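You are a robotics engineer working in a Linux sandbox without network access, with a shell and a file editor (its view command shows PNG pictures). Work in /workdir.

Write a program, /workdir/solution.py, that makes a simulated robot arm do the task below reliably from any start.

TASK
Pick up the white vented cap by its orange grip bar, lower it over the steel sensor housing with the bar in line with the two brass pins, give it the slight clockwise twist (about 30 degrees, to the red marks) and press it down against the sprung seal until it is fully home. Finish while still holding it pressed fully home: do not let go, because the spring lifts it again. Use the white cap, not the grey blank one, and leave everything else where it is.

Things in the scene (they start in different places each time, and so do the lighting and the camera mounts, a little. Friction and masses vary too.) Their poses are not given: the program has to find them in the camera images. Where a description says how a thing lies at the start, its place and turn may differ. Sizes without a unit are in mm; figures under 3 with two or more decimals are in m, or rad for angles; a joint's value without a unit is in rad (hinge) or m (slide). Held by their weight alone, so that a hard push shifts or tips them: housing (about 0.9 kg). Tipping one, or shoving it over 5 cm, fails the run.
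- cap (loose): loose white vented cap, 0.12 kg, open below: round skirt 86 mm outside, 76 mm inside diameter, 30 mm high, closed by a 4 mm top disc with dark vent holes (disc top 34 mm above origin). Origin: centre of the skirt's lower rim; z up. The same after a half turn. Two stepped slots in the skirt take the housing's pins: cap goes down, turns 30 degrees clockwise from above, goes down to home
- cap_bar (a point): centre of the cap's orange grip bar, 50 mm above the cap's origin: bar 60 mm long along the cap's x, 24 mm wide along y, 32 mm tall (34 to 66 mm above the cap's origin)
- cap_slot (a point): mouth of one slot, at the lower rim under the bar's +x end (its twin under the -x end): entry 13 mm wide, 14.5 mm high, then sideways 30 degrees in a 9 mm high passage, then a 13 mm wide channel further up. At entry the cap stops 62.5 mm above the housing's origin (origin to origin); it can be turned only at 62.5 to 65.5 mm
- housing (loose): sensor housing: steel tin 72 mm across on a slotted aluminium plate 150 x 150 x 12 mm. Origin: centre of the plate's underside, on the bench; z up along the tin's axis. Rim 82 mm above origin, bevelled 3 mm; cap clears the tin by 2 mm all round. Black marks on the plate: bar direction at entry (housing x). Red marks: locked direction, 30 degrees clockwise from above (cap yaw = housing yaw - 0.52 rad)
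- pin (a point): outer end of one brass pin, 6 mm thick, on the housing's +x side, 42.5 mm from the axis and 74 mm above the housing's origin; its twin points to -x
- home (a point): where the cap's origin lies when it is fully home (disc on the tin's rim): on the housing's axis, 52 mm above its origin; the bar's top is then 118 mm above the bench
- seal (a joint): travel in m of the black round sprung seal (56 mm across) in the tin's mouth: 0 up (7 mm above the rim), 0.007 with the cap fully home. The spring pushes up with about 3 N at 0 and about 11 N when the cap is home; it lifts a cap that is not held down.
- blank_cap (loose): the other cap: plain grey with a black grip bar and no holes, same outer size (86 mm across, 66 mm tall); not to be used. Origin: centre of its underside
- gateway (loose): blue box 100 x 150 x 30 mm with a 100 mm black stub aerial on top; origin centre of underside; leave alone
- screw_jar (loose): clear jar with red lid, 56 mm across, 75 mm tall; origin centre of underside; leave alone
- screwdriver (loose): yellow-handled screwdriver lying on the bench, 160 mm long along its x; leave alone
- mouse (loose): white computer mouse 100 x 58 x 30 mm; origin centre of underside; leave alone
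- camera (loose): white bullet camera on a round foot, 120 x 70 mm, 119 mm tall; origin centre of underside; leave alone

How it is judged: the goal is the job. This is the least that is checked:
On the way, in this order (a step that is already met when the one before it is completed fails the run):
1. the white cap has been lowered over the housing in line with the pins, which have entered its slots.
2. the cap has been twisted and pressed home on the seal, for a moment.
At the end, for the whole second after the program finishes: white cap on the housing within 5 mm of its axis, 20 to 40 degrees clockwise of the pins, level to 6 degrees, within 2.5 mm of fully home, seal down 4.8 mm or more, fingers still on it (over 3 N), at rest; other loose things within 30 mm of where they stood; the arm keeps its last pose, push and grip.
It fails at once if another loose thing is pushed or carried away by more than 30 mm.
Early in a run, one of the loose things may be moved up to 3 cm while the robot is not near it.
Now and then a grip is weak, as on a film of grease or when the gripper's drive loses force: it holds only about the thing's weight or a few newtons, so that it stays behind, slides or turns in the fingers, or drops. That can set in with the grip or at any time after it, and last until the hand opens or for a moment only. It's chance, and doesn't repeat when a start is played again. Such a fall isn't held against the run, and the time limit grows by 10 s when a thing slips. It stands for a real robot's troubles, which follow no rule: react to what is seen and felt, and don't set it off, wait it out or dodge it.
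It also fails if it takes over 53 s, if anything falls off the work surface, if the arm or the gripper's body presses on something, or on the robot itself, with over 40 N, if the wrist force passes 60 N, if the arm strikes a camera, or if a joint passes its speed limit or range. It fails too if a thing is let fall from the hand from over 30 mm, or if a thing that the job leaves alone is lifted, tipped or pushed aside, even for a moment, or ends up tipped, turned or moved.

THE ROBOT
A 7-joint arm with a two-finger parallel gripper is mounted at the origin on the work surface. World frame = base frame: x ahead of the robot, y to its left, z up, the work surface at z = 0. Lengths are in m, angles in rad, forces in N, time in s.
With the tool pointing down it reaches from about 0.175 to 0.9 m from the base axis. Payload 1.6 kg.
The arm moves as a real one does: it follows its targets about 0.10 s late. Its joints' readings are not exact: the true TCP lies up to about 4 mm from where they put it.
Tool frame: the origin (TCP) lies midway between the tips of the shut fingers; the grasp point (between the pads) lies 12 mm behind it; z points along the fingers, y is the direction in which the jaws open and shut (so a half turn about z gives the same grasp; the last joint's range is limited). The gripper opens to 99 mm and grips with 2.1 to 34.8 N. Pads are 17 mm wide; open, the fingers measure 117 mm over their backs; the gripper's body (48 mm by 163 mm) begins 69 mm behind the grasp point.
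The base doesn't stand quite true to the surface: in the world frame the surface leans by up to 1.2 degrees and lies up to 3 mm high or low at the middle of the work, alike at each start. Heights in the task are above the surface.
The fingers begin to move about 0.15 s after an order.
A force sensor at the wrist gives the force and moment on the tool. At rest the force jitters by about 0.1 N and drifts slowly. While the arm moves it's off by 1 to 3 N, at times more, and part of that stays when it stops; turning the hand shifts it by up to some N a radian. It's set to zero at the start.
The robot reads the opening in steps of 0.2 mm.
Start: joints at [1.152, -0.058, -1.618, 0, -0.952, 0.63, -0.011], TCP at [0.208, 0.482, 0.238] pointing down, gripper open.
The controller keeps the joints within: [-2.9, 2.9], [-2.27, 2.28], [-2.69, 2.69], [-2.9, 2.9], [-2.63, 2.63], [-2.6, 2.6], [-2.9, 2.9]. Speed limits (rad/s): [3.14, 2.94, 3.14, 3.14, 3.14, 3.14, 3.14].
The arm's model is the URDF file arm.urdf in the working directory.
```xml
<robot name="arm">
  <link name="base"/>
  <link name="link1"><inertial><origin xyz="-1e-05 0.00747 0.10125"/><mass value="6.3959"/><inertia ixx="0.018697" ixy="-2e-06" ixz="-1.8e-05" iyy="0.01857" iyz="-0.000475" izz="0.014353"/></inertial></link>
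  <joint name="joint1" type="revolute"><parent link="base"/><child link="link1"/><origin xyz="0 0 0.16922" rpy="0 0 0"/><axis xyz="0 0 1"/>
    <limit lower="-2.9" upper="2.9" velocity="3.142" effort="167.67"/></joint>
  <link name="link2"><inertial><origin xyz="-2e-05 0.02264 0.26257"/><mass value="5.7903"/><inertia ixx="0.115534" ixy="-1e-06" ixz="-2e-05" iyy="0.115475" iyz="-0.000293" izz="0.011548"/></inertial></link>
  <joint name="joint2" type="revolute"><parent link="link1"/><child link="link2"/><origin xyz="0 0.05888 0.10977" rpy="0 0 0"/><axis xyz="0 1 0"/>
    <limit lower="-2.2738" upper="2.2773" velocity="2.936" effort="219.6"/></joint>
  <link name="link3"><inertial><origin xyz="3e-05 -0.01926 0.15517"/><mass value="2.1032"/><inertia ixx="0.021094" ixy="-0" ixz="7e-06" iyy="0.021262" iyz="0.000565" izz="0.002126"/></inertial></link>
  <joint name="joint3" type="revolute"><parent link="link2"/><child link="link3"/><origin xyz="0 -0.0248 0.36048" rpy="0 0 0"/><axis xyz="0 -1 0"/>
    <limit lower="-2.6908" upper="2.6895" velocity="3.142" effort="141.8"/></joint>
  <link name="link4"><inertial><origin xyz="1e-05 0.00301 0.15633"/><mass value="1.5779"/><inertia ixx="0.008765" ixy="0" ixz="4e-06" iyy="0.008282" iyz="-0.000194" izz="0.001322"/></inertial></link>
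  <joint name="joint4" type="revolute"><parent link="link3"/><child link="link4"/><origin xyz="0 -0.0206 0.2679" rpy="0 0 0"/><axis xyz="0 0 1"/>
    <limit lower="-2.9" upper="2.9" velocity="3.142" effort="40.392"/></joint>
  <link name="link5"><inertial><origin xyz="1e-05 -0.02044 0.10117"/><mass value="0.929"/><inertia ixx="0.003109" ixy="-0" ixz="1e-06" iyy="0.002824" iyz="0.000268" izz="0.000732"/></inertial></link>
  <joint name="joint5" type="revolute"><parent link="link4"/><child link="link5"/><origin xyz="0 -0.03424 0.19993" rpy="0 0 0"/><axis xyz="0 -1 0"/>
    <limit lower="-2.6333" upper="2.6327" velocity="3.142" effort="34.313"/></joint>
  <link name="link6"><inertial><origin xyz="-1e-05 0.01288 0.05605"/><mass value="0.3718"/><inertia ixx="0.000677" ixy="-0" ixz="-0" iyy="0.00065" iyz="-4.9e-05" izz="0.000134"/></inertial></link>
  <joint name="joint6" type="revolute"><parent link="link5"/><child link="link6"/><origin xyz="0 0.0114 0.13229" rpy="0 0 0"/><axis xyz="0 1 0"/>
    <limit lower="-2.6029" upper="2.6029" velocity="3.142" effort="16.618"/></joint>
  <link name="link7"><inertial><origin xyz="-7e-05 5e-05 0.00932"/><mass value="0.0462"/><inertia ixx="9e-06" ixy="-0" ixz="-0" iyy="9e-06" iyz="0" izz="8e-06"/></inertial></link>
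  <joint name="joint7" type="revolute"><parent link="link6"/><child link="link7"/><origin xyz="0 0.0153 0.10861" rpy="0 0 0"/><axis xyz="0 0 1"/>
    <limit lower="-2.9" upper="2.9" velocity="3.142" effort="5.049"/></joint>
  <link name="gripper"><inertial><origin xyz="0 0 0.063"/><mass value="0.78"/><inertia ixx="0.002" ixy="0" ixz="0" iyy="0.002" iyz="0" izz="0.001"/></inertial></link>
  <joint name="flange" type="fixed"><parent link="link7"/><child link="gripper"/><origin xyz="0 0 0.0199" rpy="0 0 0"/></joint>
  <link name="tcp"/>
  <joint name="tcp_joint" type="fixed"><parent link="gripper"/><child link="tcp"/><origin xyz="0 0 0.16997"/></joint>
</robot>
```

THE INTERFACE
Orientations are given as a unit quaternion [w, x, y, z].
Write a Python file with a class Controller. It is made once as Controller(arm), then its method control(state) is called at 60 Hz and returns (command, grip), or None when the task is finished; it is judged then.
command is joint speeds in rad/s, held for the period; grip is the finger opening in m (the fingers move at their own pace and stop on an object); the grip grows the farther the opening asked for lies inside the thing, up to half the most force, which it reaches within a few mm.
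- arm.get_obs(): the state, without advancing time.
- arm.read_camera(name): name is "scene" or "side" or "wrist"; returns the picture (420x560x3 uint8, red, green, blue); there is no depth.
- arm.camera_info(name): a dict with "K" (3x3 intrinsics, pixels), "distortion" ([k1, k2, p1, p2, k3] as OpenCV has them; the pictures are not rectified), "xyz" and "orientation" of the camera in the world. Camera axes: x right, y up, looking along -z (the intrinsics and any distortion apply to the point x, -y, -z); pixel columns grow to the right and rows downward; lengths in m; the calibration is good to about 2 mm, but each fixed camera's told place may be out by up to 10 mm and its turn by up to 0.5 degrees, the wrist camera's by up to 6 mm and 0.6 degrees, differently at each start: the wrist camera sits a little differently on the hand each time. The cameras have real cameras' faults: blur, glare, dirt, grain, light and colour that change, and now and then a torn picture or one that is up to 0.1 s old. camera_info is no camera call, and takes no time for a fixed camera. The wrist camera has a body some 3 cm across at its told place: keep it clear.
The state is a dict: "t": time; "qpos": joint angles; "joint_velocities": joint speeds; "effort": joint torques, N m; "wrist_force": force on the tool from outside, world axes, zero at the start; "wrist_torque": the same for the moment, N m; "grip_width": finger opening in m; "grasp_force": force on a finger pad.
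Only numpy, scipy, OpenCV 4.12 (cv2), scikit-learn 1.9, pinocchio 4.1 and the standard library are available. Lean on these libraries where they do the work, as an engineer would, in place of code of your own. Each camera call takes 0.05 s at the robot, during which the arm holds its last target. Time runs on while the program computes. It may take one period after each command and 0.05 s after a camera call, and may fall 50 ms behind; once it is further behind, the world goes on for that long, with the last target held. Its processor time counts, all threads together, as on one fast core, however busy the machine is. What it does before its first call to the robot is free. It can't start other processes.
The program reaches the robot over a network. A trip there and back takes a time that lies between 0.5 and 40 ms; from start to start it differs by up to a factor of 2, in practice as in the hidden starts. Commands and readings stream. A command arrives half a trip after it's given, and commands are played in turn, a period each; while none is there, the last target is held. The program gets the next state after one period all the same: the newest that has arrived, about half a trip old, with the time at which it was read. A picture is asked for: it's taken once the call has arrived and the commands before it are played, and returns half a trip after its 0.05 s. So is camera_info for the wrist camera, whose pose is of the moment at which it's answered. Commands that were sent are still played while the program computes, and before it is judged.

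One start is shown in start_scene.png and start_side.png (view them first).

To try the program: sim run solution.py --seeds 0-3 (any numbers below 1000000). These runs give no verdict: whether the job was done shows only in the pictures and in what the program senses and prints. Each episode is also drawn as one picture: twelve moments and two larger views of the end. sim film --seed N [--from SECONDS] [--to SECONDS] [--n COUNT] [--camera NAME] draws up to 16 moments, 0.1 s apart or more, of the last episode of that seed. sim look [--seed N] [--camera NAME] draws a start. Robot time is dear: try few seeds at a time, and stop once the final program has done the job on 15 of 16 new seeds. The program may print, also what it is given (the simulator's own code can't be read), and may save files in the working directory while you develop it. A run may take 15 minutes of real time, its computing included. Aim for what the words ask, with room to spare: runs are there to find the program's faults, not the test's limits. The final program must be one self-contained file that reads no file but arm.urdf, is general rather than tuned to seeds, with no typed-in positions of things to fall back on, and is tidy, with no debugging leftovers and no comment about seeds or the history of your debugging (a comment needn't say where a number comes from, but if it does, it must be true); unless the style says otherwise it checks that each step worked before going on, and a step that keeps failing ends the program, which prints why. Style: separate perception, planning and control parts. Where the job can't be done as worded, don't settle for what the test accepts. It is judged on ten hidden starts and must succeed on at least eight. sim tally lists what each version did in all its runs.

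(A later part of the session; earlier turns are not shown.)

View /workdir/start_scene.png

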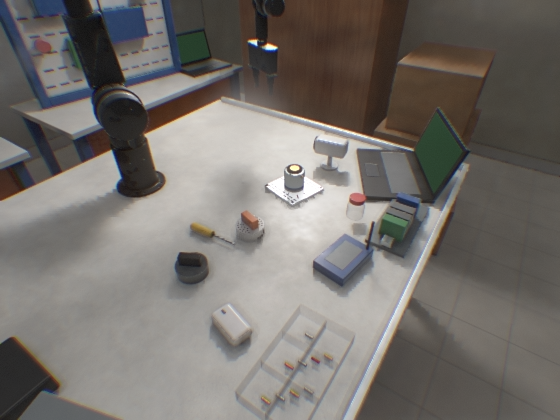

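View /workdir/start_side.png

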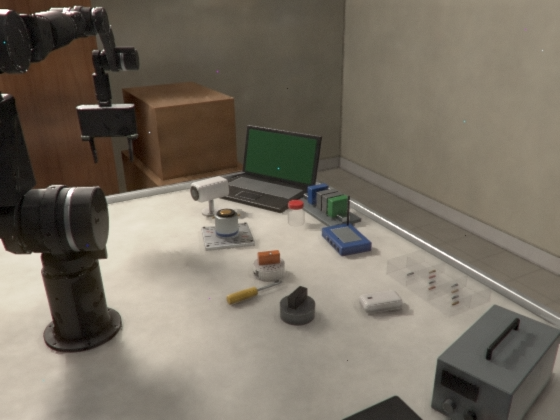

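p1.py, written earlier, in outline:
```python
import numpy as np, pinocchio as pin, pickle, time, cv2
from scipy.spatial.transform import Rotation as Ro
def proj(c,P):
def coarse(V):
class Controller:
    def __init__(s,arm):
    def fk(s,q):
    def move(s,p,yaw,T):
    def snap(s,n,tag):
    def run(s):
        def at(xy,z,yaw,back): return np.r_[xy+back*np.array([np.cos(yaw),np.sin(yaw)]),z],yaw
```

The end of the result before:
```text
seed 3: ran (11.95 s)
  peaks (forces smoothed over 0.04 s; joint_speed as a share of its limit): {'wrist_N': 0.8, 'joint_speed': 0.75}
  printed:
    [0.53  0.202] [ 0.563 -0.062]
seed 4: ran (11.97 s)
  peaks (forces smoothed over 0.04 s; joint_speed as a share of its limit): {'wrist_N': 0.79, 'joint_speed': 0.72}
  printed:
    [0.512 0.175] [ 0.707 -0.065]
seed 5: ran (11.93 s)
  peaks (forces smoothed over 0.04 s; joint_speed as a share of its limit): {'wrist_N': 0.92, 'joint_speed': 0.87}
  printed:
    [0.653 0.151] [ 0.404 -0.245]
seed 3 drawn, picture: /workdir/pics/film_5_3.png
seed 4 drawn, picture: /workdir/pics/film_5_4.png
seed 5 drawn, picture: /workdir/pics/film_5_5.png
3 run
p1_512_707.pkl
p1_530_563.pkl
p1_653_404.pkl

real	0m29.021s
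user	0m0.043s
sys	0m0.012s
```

```bash
cd /workdir; cat > mont.py <<'E'
import pickle,sys,cv2,numpy as np
D,L=pickle.load(open(sys.argv[1],'rb'))
I=[d['im'][...,::-1] for d in D if d['n']=='wrist']
while len(I)%3: I.append(I[0]*0)
cv2.imwrite(sys.argv[2],np.vstack([np.hstack(I[i:i+3]) for i in range(0,len(I),3)]))
E
python mont.py d/p1_530_563.pkl m1.png; python mont.py d/p1_653_404.pkl m2.png;python mont.py d/p1_512_707.pkl m3.png
```

View /workdir/m1.png

View /workdir/m2.png

View /workdir/m3.png

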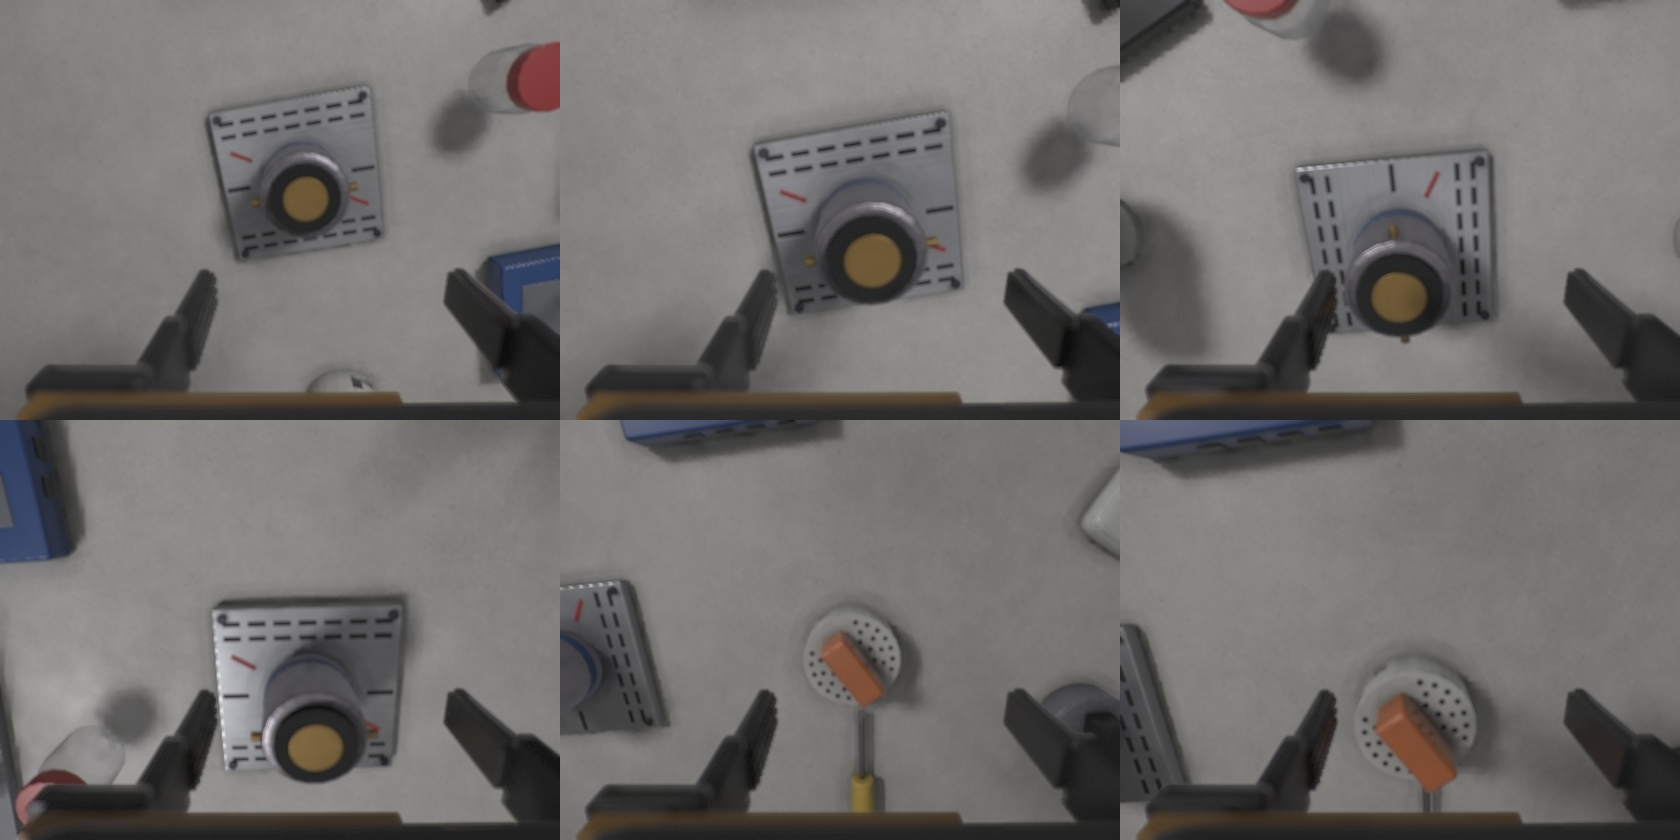

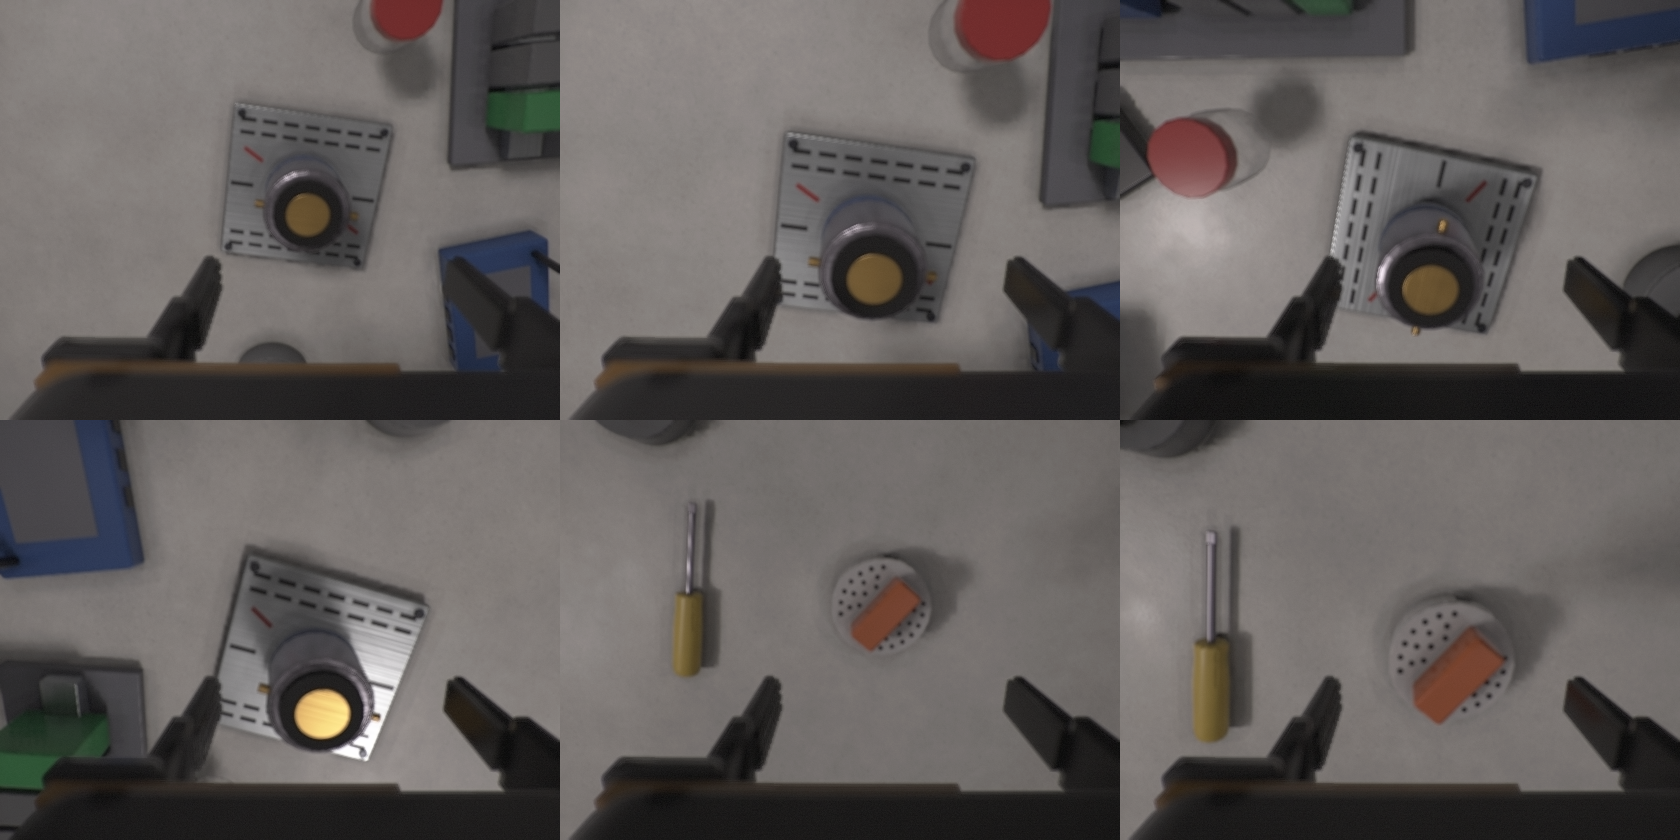

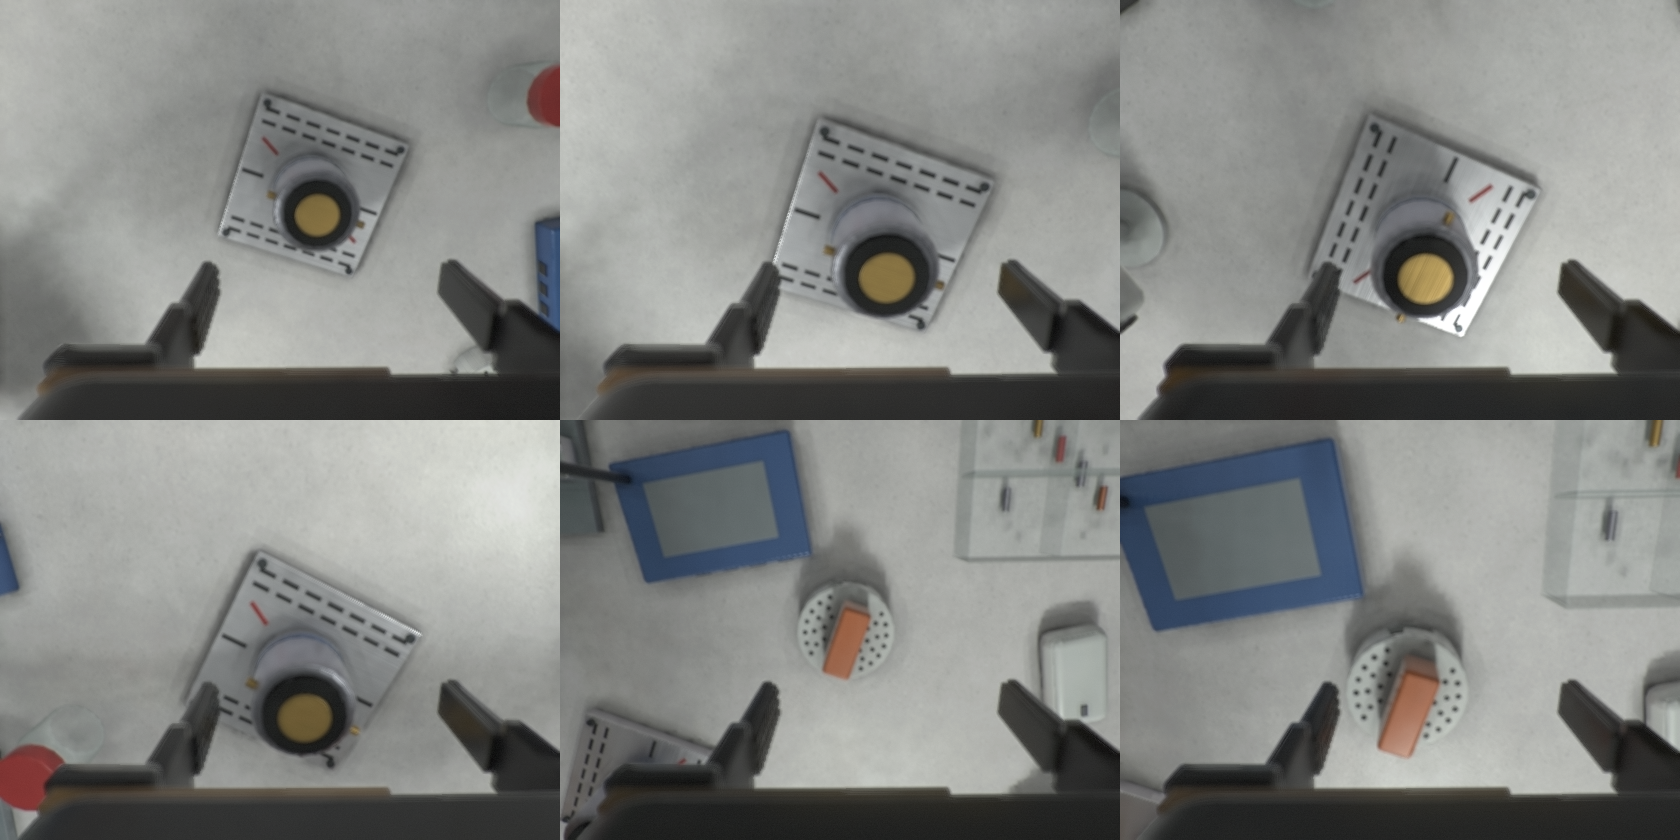

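```bash
cd /workdir; cat > r.py <<'E'
import pickle,glob,cv2,numpy as np
from p1 import proj
np.set_printoptions(precision=4,suppress=True,linewidth=150)
rows=[]
for f,h,c in [('d/p1_530_563.pkl',[.53,.202],[.563,-.062]),('d/p1_512_707.pkl',[.512,.175],[.707,-.065]),('d/p1_653_404.pkl',[.653,.151],[.404,-.245])]:
    D,L=pickle.load(open(f,'rb'));r=[]
    for i in [2,4,6,7]:
        d=D[i];o,z,s=(h,.012,.0005) if d['tag']=='h' else (c,.034,.0003)
        X,Y=np.meshgrid(np.arange(-210,210)*s+o[0],-np.arange(-210,210)*s+o[1])
        r.append(cv2.remap(d['im'],*proj(d['c'],np.dstack([X,Y,X*0+z])),2)[...,::-1])
    rows.append(np.hstack(r))
cv2.imwrite('m.png',np.vstack(rows))
for st,q in L[90:200:5]: print(round(st['t'],3),st['qpos']-q,st['wrist_force'],st['wrist_torque'])
E
python r.py
```

View /workdir/m.png

```text
1.617 [ 0.0273 -0.0382 -0.0433  0.     -0.014  -0.0182  0.0469] [ 1.7769  2.0909 -1.3678] [-0.0474 -0.0397 -0.0049]
1.7 [ 0.0167 -0.0249 -0.0299  0.     -0.0098 -0.0134  0.0312] [-0.2277 -0.0182 -0.2993] [-0.0367 -0.0146  0.0029]
1.783 [ 0.0081 -0.0127 -0.0169  0.     -0.0058 -0.0083  0.0176] [-0.494  -1.6887  0.0442] [-0.0324 -0.0329  0.0008]
1.867 [ 0.0025 -0.0042 -0.0069  0.     -0.0025 -0.0037  0.0074] [ 0.7136 -0.2891  0.0327] [-0.0414 -0.0448 -0.0168]
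1.95 [ 0.0003 -0.0011 -0.0021  0.     -0.0008 -0.0012  0.0019] [-0.0831 -0.3997  0.2519] [-0.0259 -0.0122 -0.0018]
2.033 [ 0.0002 -0.0018 -0.0013  0.0001 -0.0004 -0.0003  0.0004] [0.3911 0.1576 0.1755] [-0.0002  0.0191 -0.0079]
2.117 [ 0.0003 -0.0026 -0.0014  0.0001 -0.0002 -0.0001  0.    ] [-0.2476 -0.4421 -0.3154] [-0.0143  0.0248 -0.0068]
2.2 [ 0.0003 -0.0027 -0.0011  0.     -0.0001 -0.0001 -0.    ] [-0.3231 -0.1235 -0.4548] [-0.0091  0.0252  0.0002]
2.283 [ 0.0003 -0.0026 -0.0008  0.      0.0001 -0.     -0.    ] [-0.0938 -0.178  -0.2094] [-0.0095  0.0191 -0.0027]
2.45 [ 0.0002 -0.0015 -0.0002  0.0001  0.0001  0.0001 -0.0001] [-0.2143 -0.3087  0.1221] [-0.0003  0.0052 -0.0069]
2.533 [-0.0007 -0.0024  0.0025  0.0001 -0.0012  0.0029 -0.001 ] [-0.1371 -0.4056  0.4211] [-0.0071 -0.0045 -0.0063]
2.617 [-0.0035 -0.0064  0.0103  0.     -0.0045  0.0102 -0.0036] [ 0.3276 -0.4391  0.7971] [-0.0567  0.002  -0.0194]
2.7 [-0.0065 -0.0119  0.0177  0.     -0.0081  0.0166 -0.0059] [ 0.6195 -0.1161  1.3592] [-0.0192  0.0063 -0.004 ]
2.783 [-0.008  -0.016   0.02    0.     -0.0109  0.0205 -0.0074] [ 1.2357 -0.1055  1.5952] [ 0.0015 -0.0204 -0.0017]
2.867 [-0.0076 -0.0162  0.0171  0.0001 -0.0117  0.0201 -0.0074] [-1.2428  0.1984 -1.0117] [-0.0217 -0.0057 -0.0174]
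2.95 [-0.0057 -0.0121  0.0113  0.0001 -0.0097  0.0158 -0.006 ] [ 1.2503 -0.4     0.2604] [0.0167 0.0067 0.001 ]
3.033 [-0.0029 -0.0052  0.0049  0.0001 -0.0057  0.0091 -0.0035] [ 1.4182 -0.8393 -0.7767] [ 0.0021  0.0011 -0.0097]
3.117 [-0.0005  0.0007  0.0003  0.0001 -0.0019  0.0031 -0.0013] [-0.3703 -0.7599 -0.6575] [-0.0049 -0.0001 -0.0078]
3.2 [ 0.0003  0.0019 -0.0005  0.0001 -0.0001  0.0007 -0.0002] [ 0.5536 -0.928   0.6818] [-0.0211 -0.0106 -0.0252]
3.283 [ 0.0002  0.0006 -0.0004  0.0001  0.0003  0.0001 -0.    ] [-0.3952 -0.3426  0.538 ] [-0.0341  0.0178 -0.0161]
3.367 [ 0.0003 -0.0008 -0.      0.0001  0.0003  0.      0.    ] [0.0649 0.0459 0.3408] [-0.0196  0.0094 -0.0107]
3.45 [ 0.0002 -0.0013  0.0001  0.0001  0.0004  0.      0.    ] [-0.0142 -0.6962 -0.1928] [-0.0304  0.0137 -0.0074]
```

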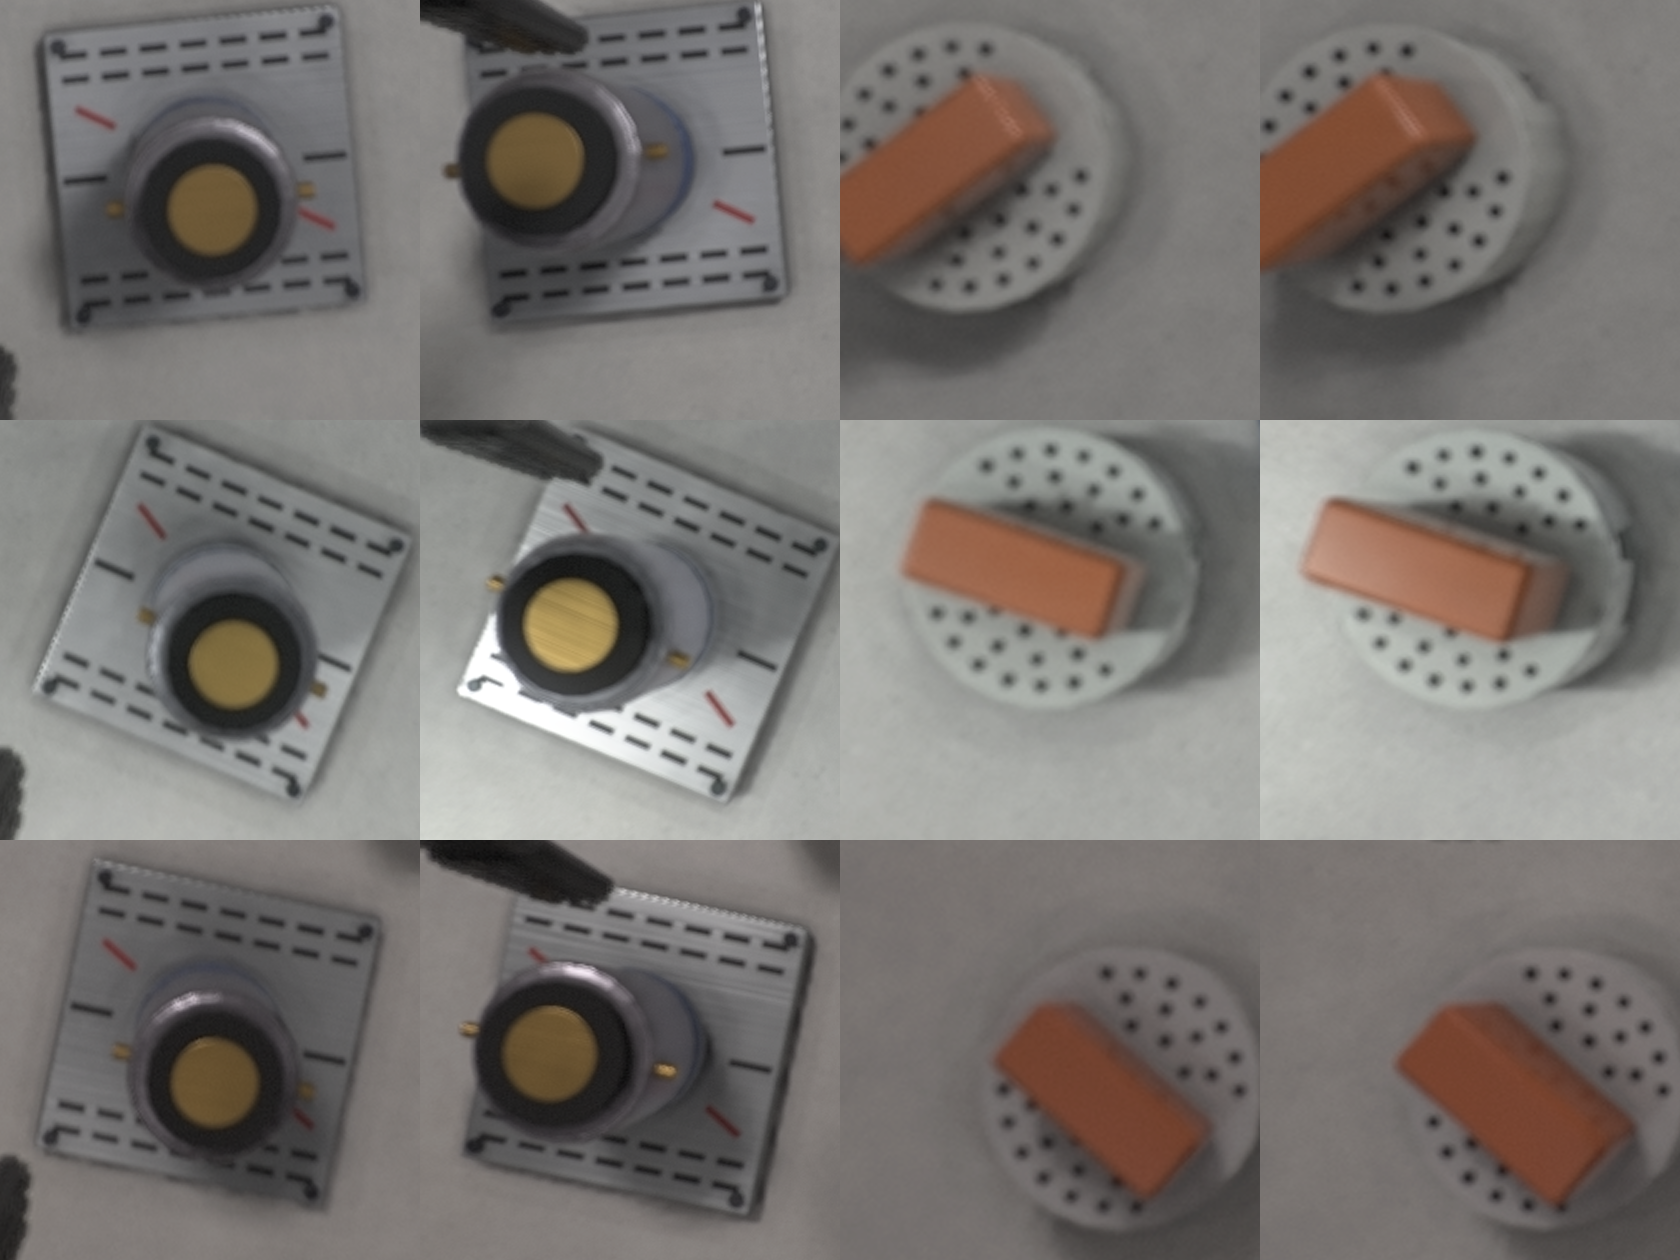

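```bash
cd /workdir; cat > r2.py <<'E'
import pickle,glob,cv2,numpy as np
from p1 import proj,coarse
from scipy.optimize import least_squares
from scipy import ndimage as nd
np.set_printoptions(precision=2,suppress=True,linewidth=170)
for f,h,c,hy,cy in [('d/p1_530_563.pkl',[.528,.222],[.536,-.049],5.5,35),('d/p1_512_707.pkl',[.518,.184],[.707,-.045],-23,-20),('d/p1_653_404.pkl',[.653,.159],[.436,-.255],-11.5,-43)]:
    D,L=pickle.load(open(f,'rb'));r=[]
    print(np.array(coarse([(d['im'],d['c']) for d in D[:2]]))*1e3,np.array(coarse([(d['im'],d['c']) for d in D[-2:]]))*1e3)
    for i in [2,4,6,7]:
        d=D[i];o,z,s,yw=(h,.012,.0005,hy) if d['tag']=='h' else (c,.034,.0003,cy)
        X,Y=np.meshgrid(np.arange(-210,210)*s,np.arange(-210,210)*s);a=np.radians(yw)
        g=cv2.remap(d['im'],*proj(d['c'],np.dstack([o[0]+X*np.cos(a)-Y*np.sin(a),o[1]+X*np.sin(a)+Y*np.cos(a),X*0+z])),2)[...,1].astype('f')
        g=cv2.GaussianBlur(g,(0,0),1);bg=cv2.morphologyEx(g,cv2.MORPH_CLOSE,cv2.getStructuringElement(2,(23,23)));k=1-g/bg
        l,n=nd.label(k>.27);A=nd.sum(k>0,l,range(1,n+1))*s*s*1e6
        P=(np.array(nd.center_of_mass(k,l,range(1,n+1)))[:,::-1]-210)*s*1e3
        if d['tag']=='h':
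            P=P[(A>25)&(A<90)];print('plate',P[np.lexsort((P[:,0],np.round(P[:,1]/13)))].T)
        else:
            P=P[(A>5)&(A<20)&(np.hypot(*P.T)<44)]
            R=np.array([20,28,36.])
            fn=lambda x:np.min(abs(np.hypot(*(P-x[:2]).T)[:,None]-R*x[2]),1)
            x=min((least_squares(fn,[u,v,1],loss='cauchy',f_scale=.5) for u in(-3,0,3) for v in (-3,0,3)),key=lambda r:r.cost).x
            Q=P-x[:2];rr=np.hypot(*Q.T);an=np.degrees(np.arctan2(Q[:,1],Q[:,0]));print('cap',x)
            for r0 in R:
                m=abs(rr-r0)<3;print(r0,np.median(rr[m]).round(2),np.sort(an[m]))
E
python r2.py
```

```text
[[530. 202.]
 [563. -62.]] [[533. 205.]
 [539. -68.]]
plate [[-40.9  -21.49  20.13  39.51 -60.88 -40.77  39.94  59.64  53.33 -61.09  59.56 -52.8  -60.74 -40.72 -20.45  -0.62  19.3   39.51  59.73 -64.42 -40.68 -20.56  -0.63
   19.36  39.45]
 [-61.   -60.93 -61.07 -60.97 -49.03 -49.02 -48.83 -48.91 -30.1    0.91   1.25  31.31  51.47  51.47  51.32  51.47  51.35  51.5   51.47  65.75  63.46  63.49  63.55
   63.54  63.55]]
plate [[-61.23 -41.21 -41.16 -21.42 -21.22  -0.74  -0.67  19.28  19.36  39.53  39.53  59.65  51.43  75.41  59.87 -87.97 -61.61 -19.8   -0.94  19.02  39.24  59.45 -66.81
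  -35.22  -1.05  19.1   39.2 ]
 [-46.15 -58.03 -46.   -46.01 -57.88 -45.96 -58.11 -45.93 -58.06 -58.19 -45.99 -46.   -25.93 -21.23   4.29   7.75  54.51  54.61  54.48  54.48  54.48  54.45  68.34
   66.78  66.44  66.46  66.48]]
cap [ 0.02 -0.03  1.  ]
20.0 19.28 [-55.14]
28.0 28.06 [-101.02  -74.99  -49.18   52.35   78.77  104.69]
36.0 36.12 [-120.6  -104.23  -87.99  -71.8   -55.53  -39.33   42.96   59.2    75.49   91.77  108.02  124.32  140.53]
cap [ 0.19 -0.64  1.  ]
20.0 19.82 [-121.49  -88.69  -55.46]
28.0 28.15 [-127.29 -101.11  -75.22  -49.24   78.92  104.93]
36.0 36.18 [-136.86 -120.53 -104.37  -88.1   -71.87  -55.69  -39.42   43.04   59.29   75.63   91.96  108.2   124.48]
[[512. 175.]
 [707. -65.]] [[512. 175.]
 [686. -47.]]
plate [[-38.28 -18.47   0.31  40.36 -57.87 -38.2  -20.89  60.09  60.3  -58.06  61.98 -50.26 -58.03 -38.34 -18.92   0.84  20.65  40.18  59.82 -61.55 -38.53 -18.85   0.73
   20.46  40.05]
 [-62.48 -62.47 -62.47 -62.32 -50.63 -50.57 -50.66 -50.53 -16.55  -1.5   -1.21  28.13  47.78  47.78  47.69  47.69  47.78  47.93  47.96  61.81  59.52  59.53  59.57
   59.7   59.72]]
plate [[-60.9    3.57  23.11  42.67  23.18  42.7   62.32  54.34  62.36 -49.74 -35.78 -16.24   3.31  22.94  42.49  61.92 -35.95 -16.5    3.26  23.05  42.38  65.32]
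 [-64.26 -60.88 -60.75 -60.73 -48.97 -48.96 -48.95 -29.28   0.2   30.52  48.84  48.96  48.94  48.95  48.97  49.    60.56  60.62  60.68  60.71  60.74  63.03]]
cap [-0.9  -1.76  0.98]
20.0 19.35 [-88.48  57.93 125.25]
28.0 27.42 [-127.77 -101.48  -75.4   -49.39   51.97   78.15  104.24  130.23]
36.0 35.34 [-137.55 -121.05 -104.88  -88.55  -72.18  -55.94  -39.62   58.64   75.02   91.22  107.51  123.83  139.97]
cap [ 0.9  -1.5   0.98]
20.0 19.05 [ 58.04  91.09 124.47]
28.0 27.3 [-101.55  -75.38  -49.47   51.7   104.35  130.2 ]
36.0 35.22 [-137.52 -121.11 -104.82  -88.48  -72.17  -55.88  -39.7    58.79   74.99   91.26  107.58  123.8   139.96]
[[ 653.  151.]
 [ 404. -245.]] [[ 647.  151.]
 [ 422. -260.]]
plate [[-41.1  -21.54  38.2   62.01 -60.73 -40.98  57.56  54.37 -60.84  58.55 -52.39 -60.24 -40.51 -20.54  -0.83  18.7   38.63  58.4  -64.06 -40.63 -20.83  -0.79  18.88
   38.77  62.54]
 [-61.15 -61.32 -61.61 -64.78 -49.14 -49.22 -49.81 -32.67   0.26  -0.33  29.9   49.79  49.66  49.6   49.52  49.3   49.43  49.25  64.06  61.57  61.49  61.39  61.43
   61.28  63.59]]
plate [[-103.8    -0.88  -37.68  -17.48    2.24   22.07   41.85    3.32   21.99   41.88   61.3    54.12   39.81   62.3   -53.16  -56.35  -36.71  -16.95  -16.89    2.85
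     2.94   22.63   22.7    42.44   42.54   62.28  -80.94]
 [ -80.87  -78.1   -64.83  -64.83  -64.92  -64.96  -65.01  -52.99  -53.02  -53.09  -53.17  -33.67   -2.29   -3.79   29.08   46.17   46.16   57.93   46.04   45.84
    57.81   45.74   57.87   57.72   45.58   45.55   73.88]]
cap [-6.46 -8.59  0.98]
20.0 19.44 [ 58.71  91.48 124.49]
28.0 27.38 [-101.69  -49.85   52.3    78.37  104.59  130.65]
36.0 35.25 [-72.35 -55.94 -39.68  42.55  58.93  75.24  91.44 107.82 124.13 140.41]
cap [-6.02 -2.76  1.11]
20.0 22.46 [ 74.76 106.54]
28.0 30.47 [ 71.92  90.86 109.73 128.41]
36.0 38.77 [-44.75]
```

```bash
cd /workdir; cat > solution.py <<'E'
"""Fit the white vented cap on the sensor housing and hold it pressed home.

Perception  finds both things roughly with the fixed cameras, then measures
            them with the wrist camera by their dark marks.
Planning    turns wanted poses of the cap or camera into hand poses and paths.
Control     follows the paths, makes the contacts by feel and checks each step.

Poses are pinocchio SE3 objects in the world frame; units are m, rad, N and s.
"""
from collections import Counter
from dataclasses import dataclass

import cv2
import numpy as np
import pinocchio as pin
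from scipy import ndimage
from scipy.interpolate import CubicSpline
from scipy.optimize import least_squares
from scipy.spatial import cKDTree
from scipy.spatial.transform import Rotation

cv2.setNumThreads(1)

PERIOD = 1 / 60

# Heights above the cap's origin, and the width of its bar.
DISC_TOP = 0.034
BAR_CENTRE = 0.050
BAR_WIDTH = 0.024

# Heights above the housing's origin.
PLATE_TOP = 0.012
RIM = 0.082
SEAL_TOP = 0.089

# The cap's way over the housing: heights of its origin, and its turn.
HOVER = 0.102
ON_PINS = 0.077
ENTRY_STOP = 0.0625
PASSAGE = 0.064
HOME = 0.052
LOCKED_YAW = -np.radians(30)


def pose(x=0.0, y=0.0, z=0.0, yaw=0.0):
    return pin.SE3(pin.rpy.rpyToMatrix(0.0, 0.0, float(yaw)), np.array([x, y, z], float))


def nudged(frame, change):
    """The frame shifted by change[:3] and turned by change[3:], in its own axes."""
    return frame * pin.SE3(pin.exp3(np.array(change[3:])), np.array(change[:3]))


def transform(frame, points):
    return points @ frame.rotation.T + frame.translation


def yaw_of(frame):
    return np.arctan2(frame.rotation[1, 0], frame.rotation[0, 0])


def tilt_of(frame):
    return np.arccos(np.clip(frame.rotation[2, 2], -1, 1))


def fold(angle):
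    """The angle within a quarter turn of zero, for things alike after a half turn."""
    return (angle + np.pi / 2) % np.pi - np.pi / 2


def facing(frame, yaw):
    """The frame or its half-turned twin, whichever points nearer to the yaw."""
    return frame if np.cos(yaw_of(frame) - yaw) >= 0 else frame * pose(yaw=np.pi)


# --------------------------------------------------------------------------
# Perception
# --------------------------------------------------------------------------

@dataclass
class Pattern:
    """Dark marks on a flat face of a thing, as measured in wrist camera pictures."""
    points: np.ndarray      # centres, in the thing's frame
    telling: np.ndarray     # marks that rule out a match shifted by one mark
    length: tuple           # range of a mark's length
    width: tuple            # range of a mark's width
    pixel: float            # scale at which the face is examined


def plate_pattern():
    slots = [(x, y) for x in range(-60, 61, 20) for y in (-62, -50, 50, 62)
             if (abs(x), abs(y)) != (60, 62)]       # corner slots merge with the screws
    pointers = [(r * np.cos(a), r * np.sin(a)) for r in (-60, 60) for a in (0, LOCKED_YAW)]
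    xy = np.array(slots + pointers) / 1000
    return Pattern(np.c_[xy, np.full(len(xy), PLATE_TOP)], np.arange(len(xy)) >= len(slots),
                   (0.010, 0.026), (0.0015, 0.0065), 0.0007)


def vent_pattern():
    rings = [(0.036, 7, 16.3), (0.028, 4, 26.1), (0.0196, 3, 33.1)]     # radius, holes, degrees
    radius, angle = np.array([(r, np.radians(side + step * (k - (count - 1) / 2)))
                              for r, count, step in rings
                              for side in (-90, 90) for k in range(count)]).T
    points = np.c_[radius * np.cos(angle), radius * np.sin(angle), np.full(len(angle), DISC_TOP)]
    return Pattern(points, radius == rings[1][0], (0.002, 0.0068), (0.0018, 0.006), 0.0005)


PLATE = plate_pattern()
VENTS = vent_pattern()


def optical_frame(info):
    """A camera's told pose, with OpenCV's axes."""
    rotation = Rotation.from_quat(info["orientation"], scalar_first=True).as_matrix()
    return pin.SE3(rotation @ np.diag([1.0, -1.0, -1.0]), np.array(info["xyz"], float))


class Picture:
    """An image, with the lens and the pose of the camera that took it."""

    def __init__(self, image, info, camera):
        self.image = np.ascontiguousarray(image)
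        self.K = np.array(info["K"], float)
        self.distortion = np.array(info["distortion"], float)
        self.camera = camera

    def pixels(self, points):
        """Where points given in the camera's frame appear."""
        zero = np.zeros(3)
        return cv2.projectPoints(points, zero, zero, self.K, self.distortion)[0][:, 0]

    def flattened(self, plane, half_size, pixel):
        """A square of a frame's xy plane, seen straight on, and its corner's x and y."""
        count = 2 * int(half_size / pixel) + 1
        corner = -pixel * (count // 2)
        seen = self.camera.actInv(plane * pose(corner, corner))
        homography = np.c_[seen.rotation[:, :2] * pixel, seen.translation]
        maps = cv2.initUndistortRectifyMap(self.K, self.distortion, np.linalg.inv(homography),
                                           np.eye(3), (count, count), cv2.CV_32FC1)
        flat = cv2.remap(self.image, *maps, cv2.INTER_LINEAR, borderValue=(128, 128, 128))
        return flat.astype(np.float32), corner


class BenchMap:
    """Likely places of the cap and the housing: where both fixed cameras show them."""
    PIXEL = 0.003
    REACH = (0.2, 0.9)

    def __init__(self, pictures):
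        self.pictures = pictures

    def housing_places(self):
        return self._best_places(SEAL_TOP, self._seal_likeness)

    def cap_places(self):
        return self._best_places(BAR_CENTRE, self._orangeness)

    def _seal_likeness(self, flat):
        """Likeness to a black ring between a brass middle and a steel rim."""
        radius = np.hypot(*np.mgrid[-12:13, -12:13]) * self.PIXEL
        ring = ((radius < 0.016) | (radius > 0.029)).astype(np.float32)
        red = np.pad(flat[..., 0], 12, "edge")
        shape = cv2.matchTemplate(red, ring, cv2.TM_CCOEFF_NORMED)
        contrast = cv2.matchTemplate(red, ring, cv2.TM_CCOEFF) / (ring.size * ring.var())
        score = np.maximum(shape, 0) * np.clip(contrast / 20, 0, 1)
        return cv2.GaussianBlur(cv2.dilate(score, np.ones((9, 9))), (0, 0), 2)

    @staticmethod
    def _orangeness(flat):
        smooth = cv2.GaussianBlur(flat, (0, 0), 1) / 255
        hue, saturation, value = cv2.split(cv2.cvtColor(smooth, cv2.COLOR_RGB2HSV))
        score = np.exp(-((hue - 20) / 12) ** 2) * np.clip(4 * saturation - 1, 0, 1) * value
        return cv2.GaussianBlur(score, (0, 0), 5)

    def _best_places(self, height, likeness):
        half_size = 0.6
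        middle = np.array([np.mean(self.REACH), 0.0])
        score = 1.0
        for picture in self.pictures:
            flat, corner = picture.flattened(pose(*middle, height), half_size, self.PIXEL)
            score = score * likeness(flat)
        peaks = (score == cv2.dilate(score, np.ones((31, 31)))) & (score > 1e-3)
        places = np.argwhere(peaks)[np.argsort(-score[peaks]), ::-1] * self.PIXEL + corner + middle
        return [pose(*xy) for xy in places if self.REACH[0] < np.hypot(*xy) < self.REACH[1]][:3]


@dataclass
class Sighting:
    """Marks of a pattern, the pixels at which they were found and the pose they suggest."""
    picture: Picture
    points: np.ndarray
    pixels: np.ndarray
    thing: pin.SE3

    def errors(self, thing, camera):
        seen = transform(camera.actInv(thing), self.points)
        return (self.picture.pixels(seen) - self.pixels).ravel()


def dark_marks(picture, pattern, expected, search):
    """Centres of dark spots of the right size near the expected pose, in that pose's frame."""
    height = pattern.points[0, 2]
    half_size = np.hypot(*pattern.points[:, :2].T).max() + search + 0.012
    flat, corner = picture.flattened(expected * pose(z=height), half_size, pattern.pixel)
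    grey = cv2.GaussianBlur(flat @ np.float32([0.0, 0.7, 0.3]), (0, 0), 1) + 1
    disc = cv2.getStructuringElement(cv2.MORPH_ELLIPSE, (17, 17))
    darkness = 1 - grey / cv2.morphologyEx(grey, cv2.MORPH_CLOSE, disc)
    labels, _ = ndimage.label(darkness > np.maximum(0.13, cv2.dilate(darkness, np.ones((9, 9))) / 2))
    marks = []
    for label, (rows, columns) in enumerate(ndimage.find_objects(labels), 1):
        spot = labels[rows, columns] == label
        if spot.size < 12:
            continue
        m = cv2.moments(darkness[rows, columns].astype(float) * spot)
        spread = np.linalg.eigvalsh([[m["mu20"], m["mu11"]], [m["mu11"], m["mu02"]]]) / m["m00"]
        width, length = np.sqrt(14 * np.abs(spread)) * pattern.pixel
        if (pattern.length[0] < length < pattern.length[1]
                and pattern.width[0] < width < pattern.width[1]):
            marks.append((corner + pattern.pixel * (columns.start + m["m10"] / m["m00"]),
                          corner + pattern.pixel * (rows.start + m["m01"] / m["m00"]), height))
    return np.reshape(marks, (-1, 3))


def likely_placements(marks, pattern, search):
    """Shifts and turns of the pattern that the most marks vote for."""
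    cell = 4 * pattern.pixel
    size = int(2 * search / cell) + 2
    yaws = np.radians(np.arange(-90, 90, 3))
    turned = np.exp(1j * yaws)[:, None] * (pattern.points @ [1, 1j, 0])
    centres = (marks @ [1, 1j, 0])[None, :, None] - turned[:, None, :]
    cells = np.stack([np.indices(centres.shape)[0], np.floor((centres.real + search) / cell),
                      np.floor((centres.imag + search) / cell)]).reshape(3, -1).astype(int)
    votes = np.zeros((len(yaws), size, size), np.int16)
    np.add.at(votes, tuple(cells[:, np.all((cells[1:] >= 0) & (cells[1:] < size), axis=0)]), 1)
    votes = votes[:, 1:] + votes[:, :-1]
    votes = votes[:, :, 1:] + votes[:, :, :-1]
    for _ in range(6):
        peak = np.unravel_index(votes.argmax(), votes.shape)
        yield pose((peak[1] + 1) * cell - search, (peak[2] + 1) * cell - search, 0, yaws[peak[0]])
        votes[tuple(slice(max(i - 2, 0), i + 3) for i in peak)] = 0


def pair_marks(picture, pattern, found, thing):
    """Pair the pattern with the found pixels ever more strictly, refitting the pose each time."""
    seen = picture.camera.actInv(thing)
    pixels_per_metre = picture.K[0, 0] / seen.translation[2]
    for gate in (0.003, 0.0025, 0.002, 0.0013, 0.001):
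        distance, nearest = found.query(picture.pixels(transform(seen, pattern.points)))
        paired = distance < gate * pixels_per_metre
        if paired.sum() < 6:
            return None
        points, pixels = pattern.points[paired], found.data[nearest[paired]]
        turn, shift = cv2.solvePnPRefineLM(
            points, pixels, picture.K, picture.distortion,
            cv2.Rodrigues(seen.rotation.copy())[0], seen.translation.reshape(3, 1).copy())
        seen = pin.SE3(pin.exp3(turn.ravel()), shift.ravel())
    on_both_sides = min(np.sum(points[:, 1] > 0.01), np.sum(points[:, 1] < -0.01)) >= 2
    if paired.sum() < 8 or not on_both_sides or not pattern.telling[paired].any():
        return None
    return Sighting(picture, points, pixels, picture.camera * seen)


def sight(picture, pattern, expected, search, rises=(0.0,)):
    """Find the pattern within `search` of the expected pose, raised by any of `rises`."""
    marks = dark_marks(picture, pattern, expected, search)
    if len(marks) < 8:
        return None
    found = cKDTree(picture.pixels(transform(picture.camera.actInv(expected), marks)))
    eye = expected.actInv(picture.camera).translation
    sightings = []
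    for rise in rises:
        raised = marks + (eye - marks) * rise / (eye[2] - marks[0, 2])
        sightings += [pair_marks(picture, pattern, found, expected * pose(z=rise) * placement)
                      for placement in likely_placements(raised, pattern, search)]
    return max(filter(None, sightings), default=None,
               key=lambda s: len(s.points) - s.errors(s.thing, picture.camera).std())


PIXEL_NOISE = 0.3


def fit_upright(sighting, upright):
    """The sighted thing's pose, given that its z axis is that of the frame `upright`."""
    start = upright.actInv(sighting.thing)
    fit = least_squares(lambda x: sighting.errors(upright * pose(*x), sighting.picture.camera),
                        np.r_[start.translation, yaw_of(start)],
                        loss="soft_l1", f_scale=PIXEL_NOISE, x_scale="jac", max_nfev=15)
    return upright * pose(*fit.x)


def calibrate(sightings, mount):
    """Fit the wrist camera's mount and the housing's pose to views from several sides.

    Each view's hand pose may be a little out, as the joint readings are.
    Returns the mount, the housing and the largest such shift that was needed.
    """
    hands = [s.picture.camera * mount.inverse() for s in sightings]
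    first = sightings[0].thing
    level = pose(*first.translation[:2], 0, yaw_of(first))
    mount_spread = [0.004] * 3 + [0.006] * 3
    housing_spread = [0.05, 0.05, 0.004, 0.015, 0.015, 0.2]
    hand_spread = [0.0005] * 3 + [0.0015] * 3
    spread = np.array([mount_spread, housing_spread] + [hand_spread] * len(hands))

    def residuals(x):
        change = x.reshape(-1, 6) * spread
        camera, housing = nudged(mount, change[0]), nudged(level, change[1])
        errors = [s.errors(housing, nudged(hand, slack) * camera) / PIXEL_NOISE
                  for s, hand, slack in zip(sightings, hands, change[2:])]
        return np.concatenate(errors + [x])

    fit = least_squares(residuals, np.zeros(spread.size), method="lm", ftol=1e-4)
    change = fit.x.reshape(-1, 6) * spread
    return nudged(mount, change[0]), nudged(level, change[1]), np.abs(change[2:, :3]).max()
E
cat > t1.py <<'E'
from solution import *
import pickle,glob,time
np.set_printoptions(precision=2,suppress=True,linewidth=170)
def show(T): return np.r_[T.translation*1e3,np.degrees(pin.rpy.matrixToRpy(T.rotation))]
for f in sorted(glob.glob('d/p1_*')):
    D,L=pickle.load(open(f,'rb'));P=[Picture(d['im'],d['c'],optical_frame(d['c'])) for d in D]
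    t=time.time();B=BenchMap(P[:2]);H=B.housing_places();C=B.cap_places();print(f,time.time()-t,[h.translation[:2] for h in H],[h.translation[:2] for h in C])
    mount=pin.SE3(D[2]['T']).actInv(P[2].camera);S=[];e=H[0]
    for p in P[2:6]:
        t=time.time();s=sight(p,PLATE,e,.07);S.append(s);print(len(s.points),s.errors(s.thing,p.camera).std().round(2),show(s.thing),round(time.time()-t,3))
    for sub in (S,S[1:],S[1:3]):
        t=time.time();m,h,w=calibrate(sub,mount);print('cal',show(mount.actInv(m)),show(h),w*1e3,time.time()-t)
    m,h,w=calibrate(S,mount)
    for p in P[6:8]:
        p.camera=p.camera*mount.actInv(m)
        t=time.time();s=sight(p,VENTS,C[0],.07);print(len(s.points),s.errors(s.thing,p.camera).std().round(2),show(s.thing),round(time.time()-t,3))
E
python t1.py
```

```text
d/p1_512_707.pkl 0.059249162673950195 [array([0.51, 0.17]), array([0.76, 0.29]), array([ 0.75, -0.13])] [array([ 0.71, -0.06]), array([ 0.46, -0.57]), array([ 0.33, -0.57])]
21 0.12 [518.61 180.61  -6.65  -0.32   0.02 -22.94] 0.027
18 0.13 [519.33 181.15  -6.29  -0.33   0.15 -22.98] 0.021
20 0.1 [518.77 182.37  -6.25   0.1    0.02 -22.88] 0.029
16 0.17 [519.81 182.83  -6.11  -0.06  -0.43 -23.05] 0.023
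cal [-0.82  0.38 -3.2   0.07  0.21  0.11] [519.55 181.94  -3.17  -0.13  -0.06 -22.99] 0.2317689740595333 0.025219440460205078
cal [-0.99  0.16 -3.16  0.01  0.22  0.08] [519.58 182.08  -3.07  -0.13  -0.03 -22.97] 0.06325021954432784 0.02084946632385254
cal [-0.67  0.23 -3.19  0.04  0.16  0.06] [519.66 182.12  -3.11  -0.11   0.01 -22.93] 0.04704293839764984 0.01287984848022461
25 0.18 [704.86 -46.51  -2.78   0.71   0.05 -18.94] 0.025
24 0.19 [705.91 -46.73  -2.05   0.42  -0.18 -18.87] 0.038
d/p1_530_563.pkl 0.030464649200439453 [array([0.53, 0.2 ]), array([0.51, 0.46]), array([0.79, 0.29])] [array([ 0.57, -0.05]), array([0.73, 0.32]), array([0.52, 0.26])]
23 0.17 [527.17 223.38   1.16  -0.22   0.23   5.49] 0.031
18 0.1 [527.95 223.81   1.12  -0.35   0.33   5.49] 0.019
23 0.2 [527.22 226.15   1.37   0.16   0.38   5.51] 0.02
17 0.16 [529.04 226.98   1.1    0.16  -0.18   5.57] 0.027
cal [-0.28 -0.32  0.29  0.26  0.19  0.1 ] [528.62 225.31   0.37  -0.1    0.05   5.47] 0.2167738210066218 0.025943756103515625
cal [-0.41 -0.3   0.29  0.25  0.19  0.06] [528.68 225.41   0.36  -0.1    0.06   5.52] 0.12531741148902012 0.017688274383544922
cal [ 0.05 -0.54  0.29  0.22  0.13  0.04] [528.8  225.38   0.43  -0.06   0.16   5.51] 0.029720436904757667 0.01580500602722168
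23 0.12 [537.61 -49.73  -0.8    0.29   0.14  36.6 ] 0.022
21 0.09 [538.4  -49.8   -0.09   0.1   -0.18  36.64] 0.022
d/p1_653_404.pkl 0.031861066818237305 [array([0.65, 0.15]), array([0.79, 0.3 ]), array([0.45, 0.47])] [array([ 0.4 , -0.24]), array([0.73, 0.34])]
21 0.12 [651.89 158.26  -3.83   0.02   0.02 -11.8 ] 0.02
19 0.24 [652.51 158.43  -3.48  -0.19  -0.48 -11.64] 0.021
22 0.21 [653.46 154.85  -3.4    0.01   0.19 -11.8 ] 0.025
17 0.24 [649.42 153.57  -4.05   0.16   0.18 -11.63] 0.02
cal [-0.63  3.76 -0.93  0.15 -0.11  0.02] [650.75 156.08  -2.02   0.04  -0.07 -11.78] 0.29074744572064193 0.031855106353759766
cal [-0.6   3.87 -0.9   0.17 -0.15 -0.03] [650.85 156.15  -2.02   0.03  -0.09 -11.71] 0.32182581602892857 0.017012357711791992
cal [-0.59  3.94 -0.79  0.2  -0.12 -0.02] [651.01 156.07  -1.92   0.06  -0.13 -11.73] 0.03451424214002277 0.011222124099731445
25 0.11 [ 421.05 -256.15   -5.35   -0.04    0.34  -41.59] 0.027
21 0.14 [ 421.17 -256.45   -4.92   -0.14    0.38  -41.53] 0.028
```

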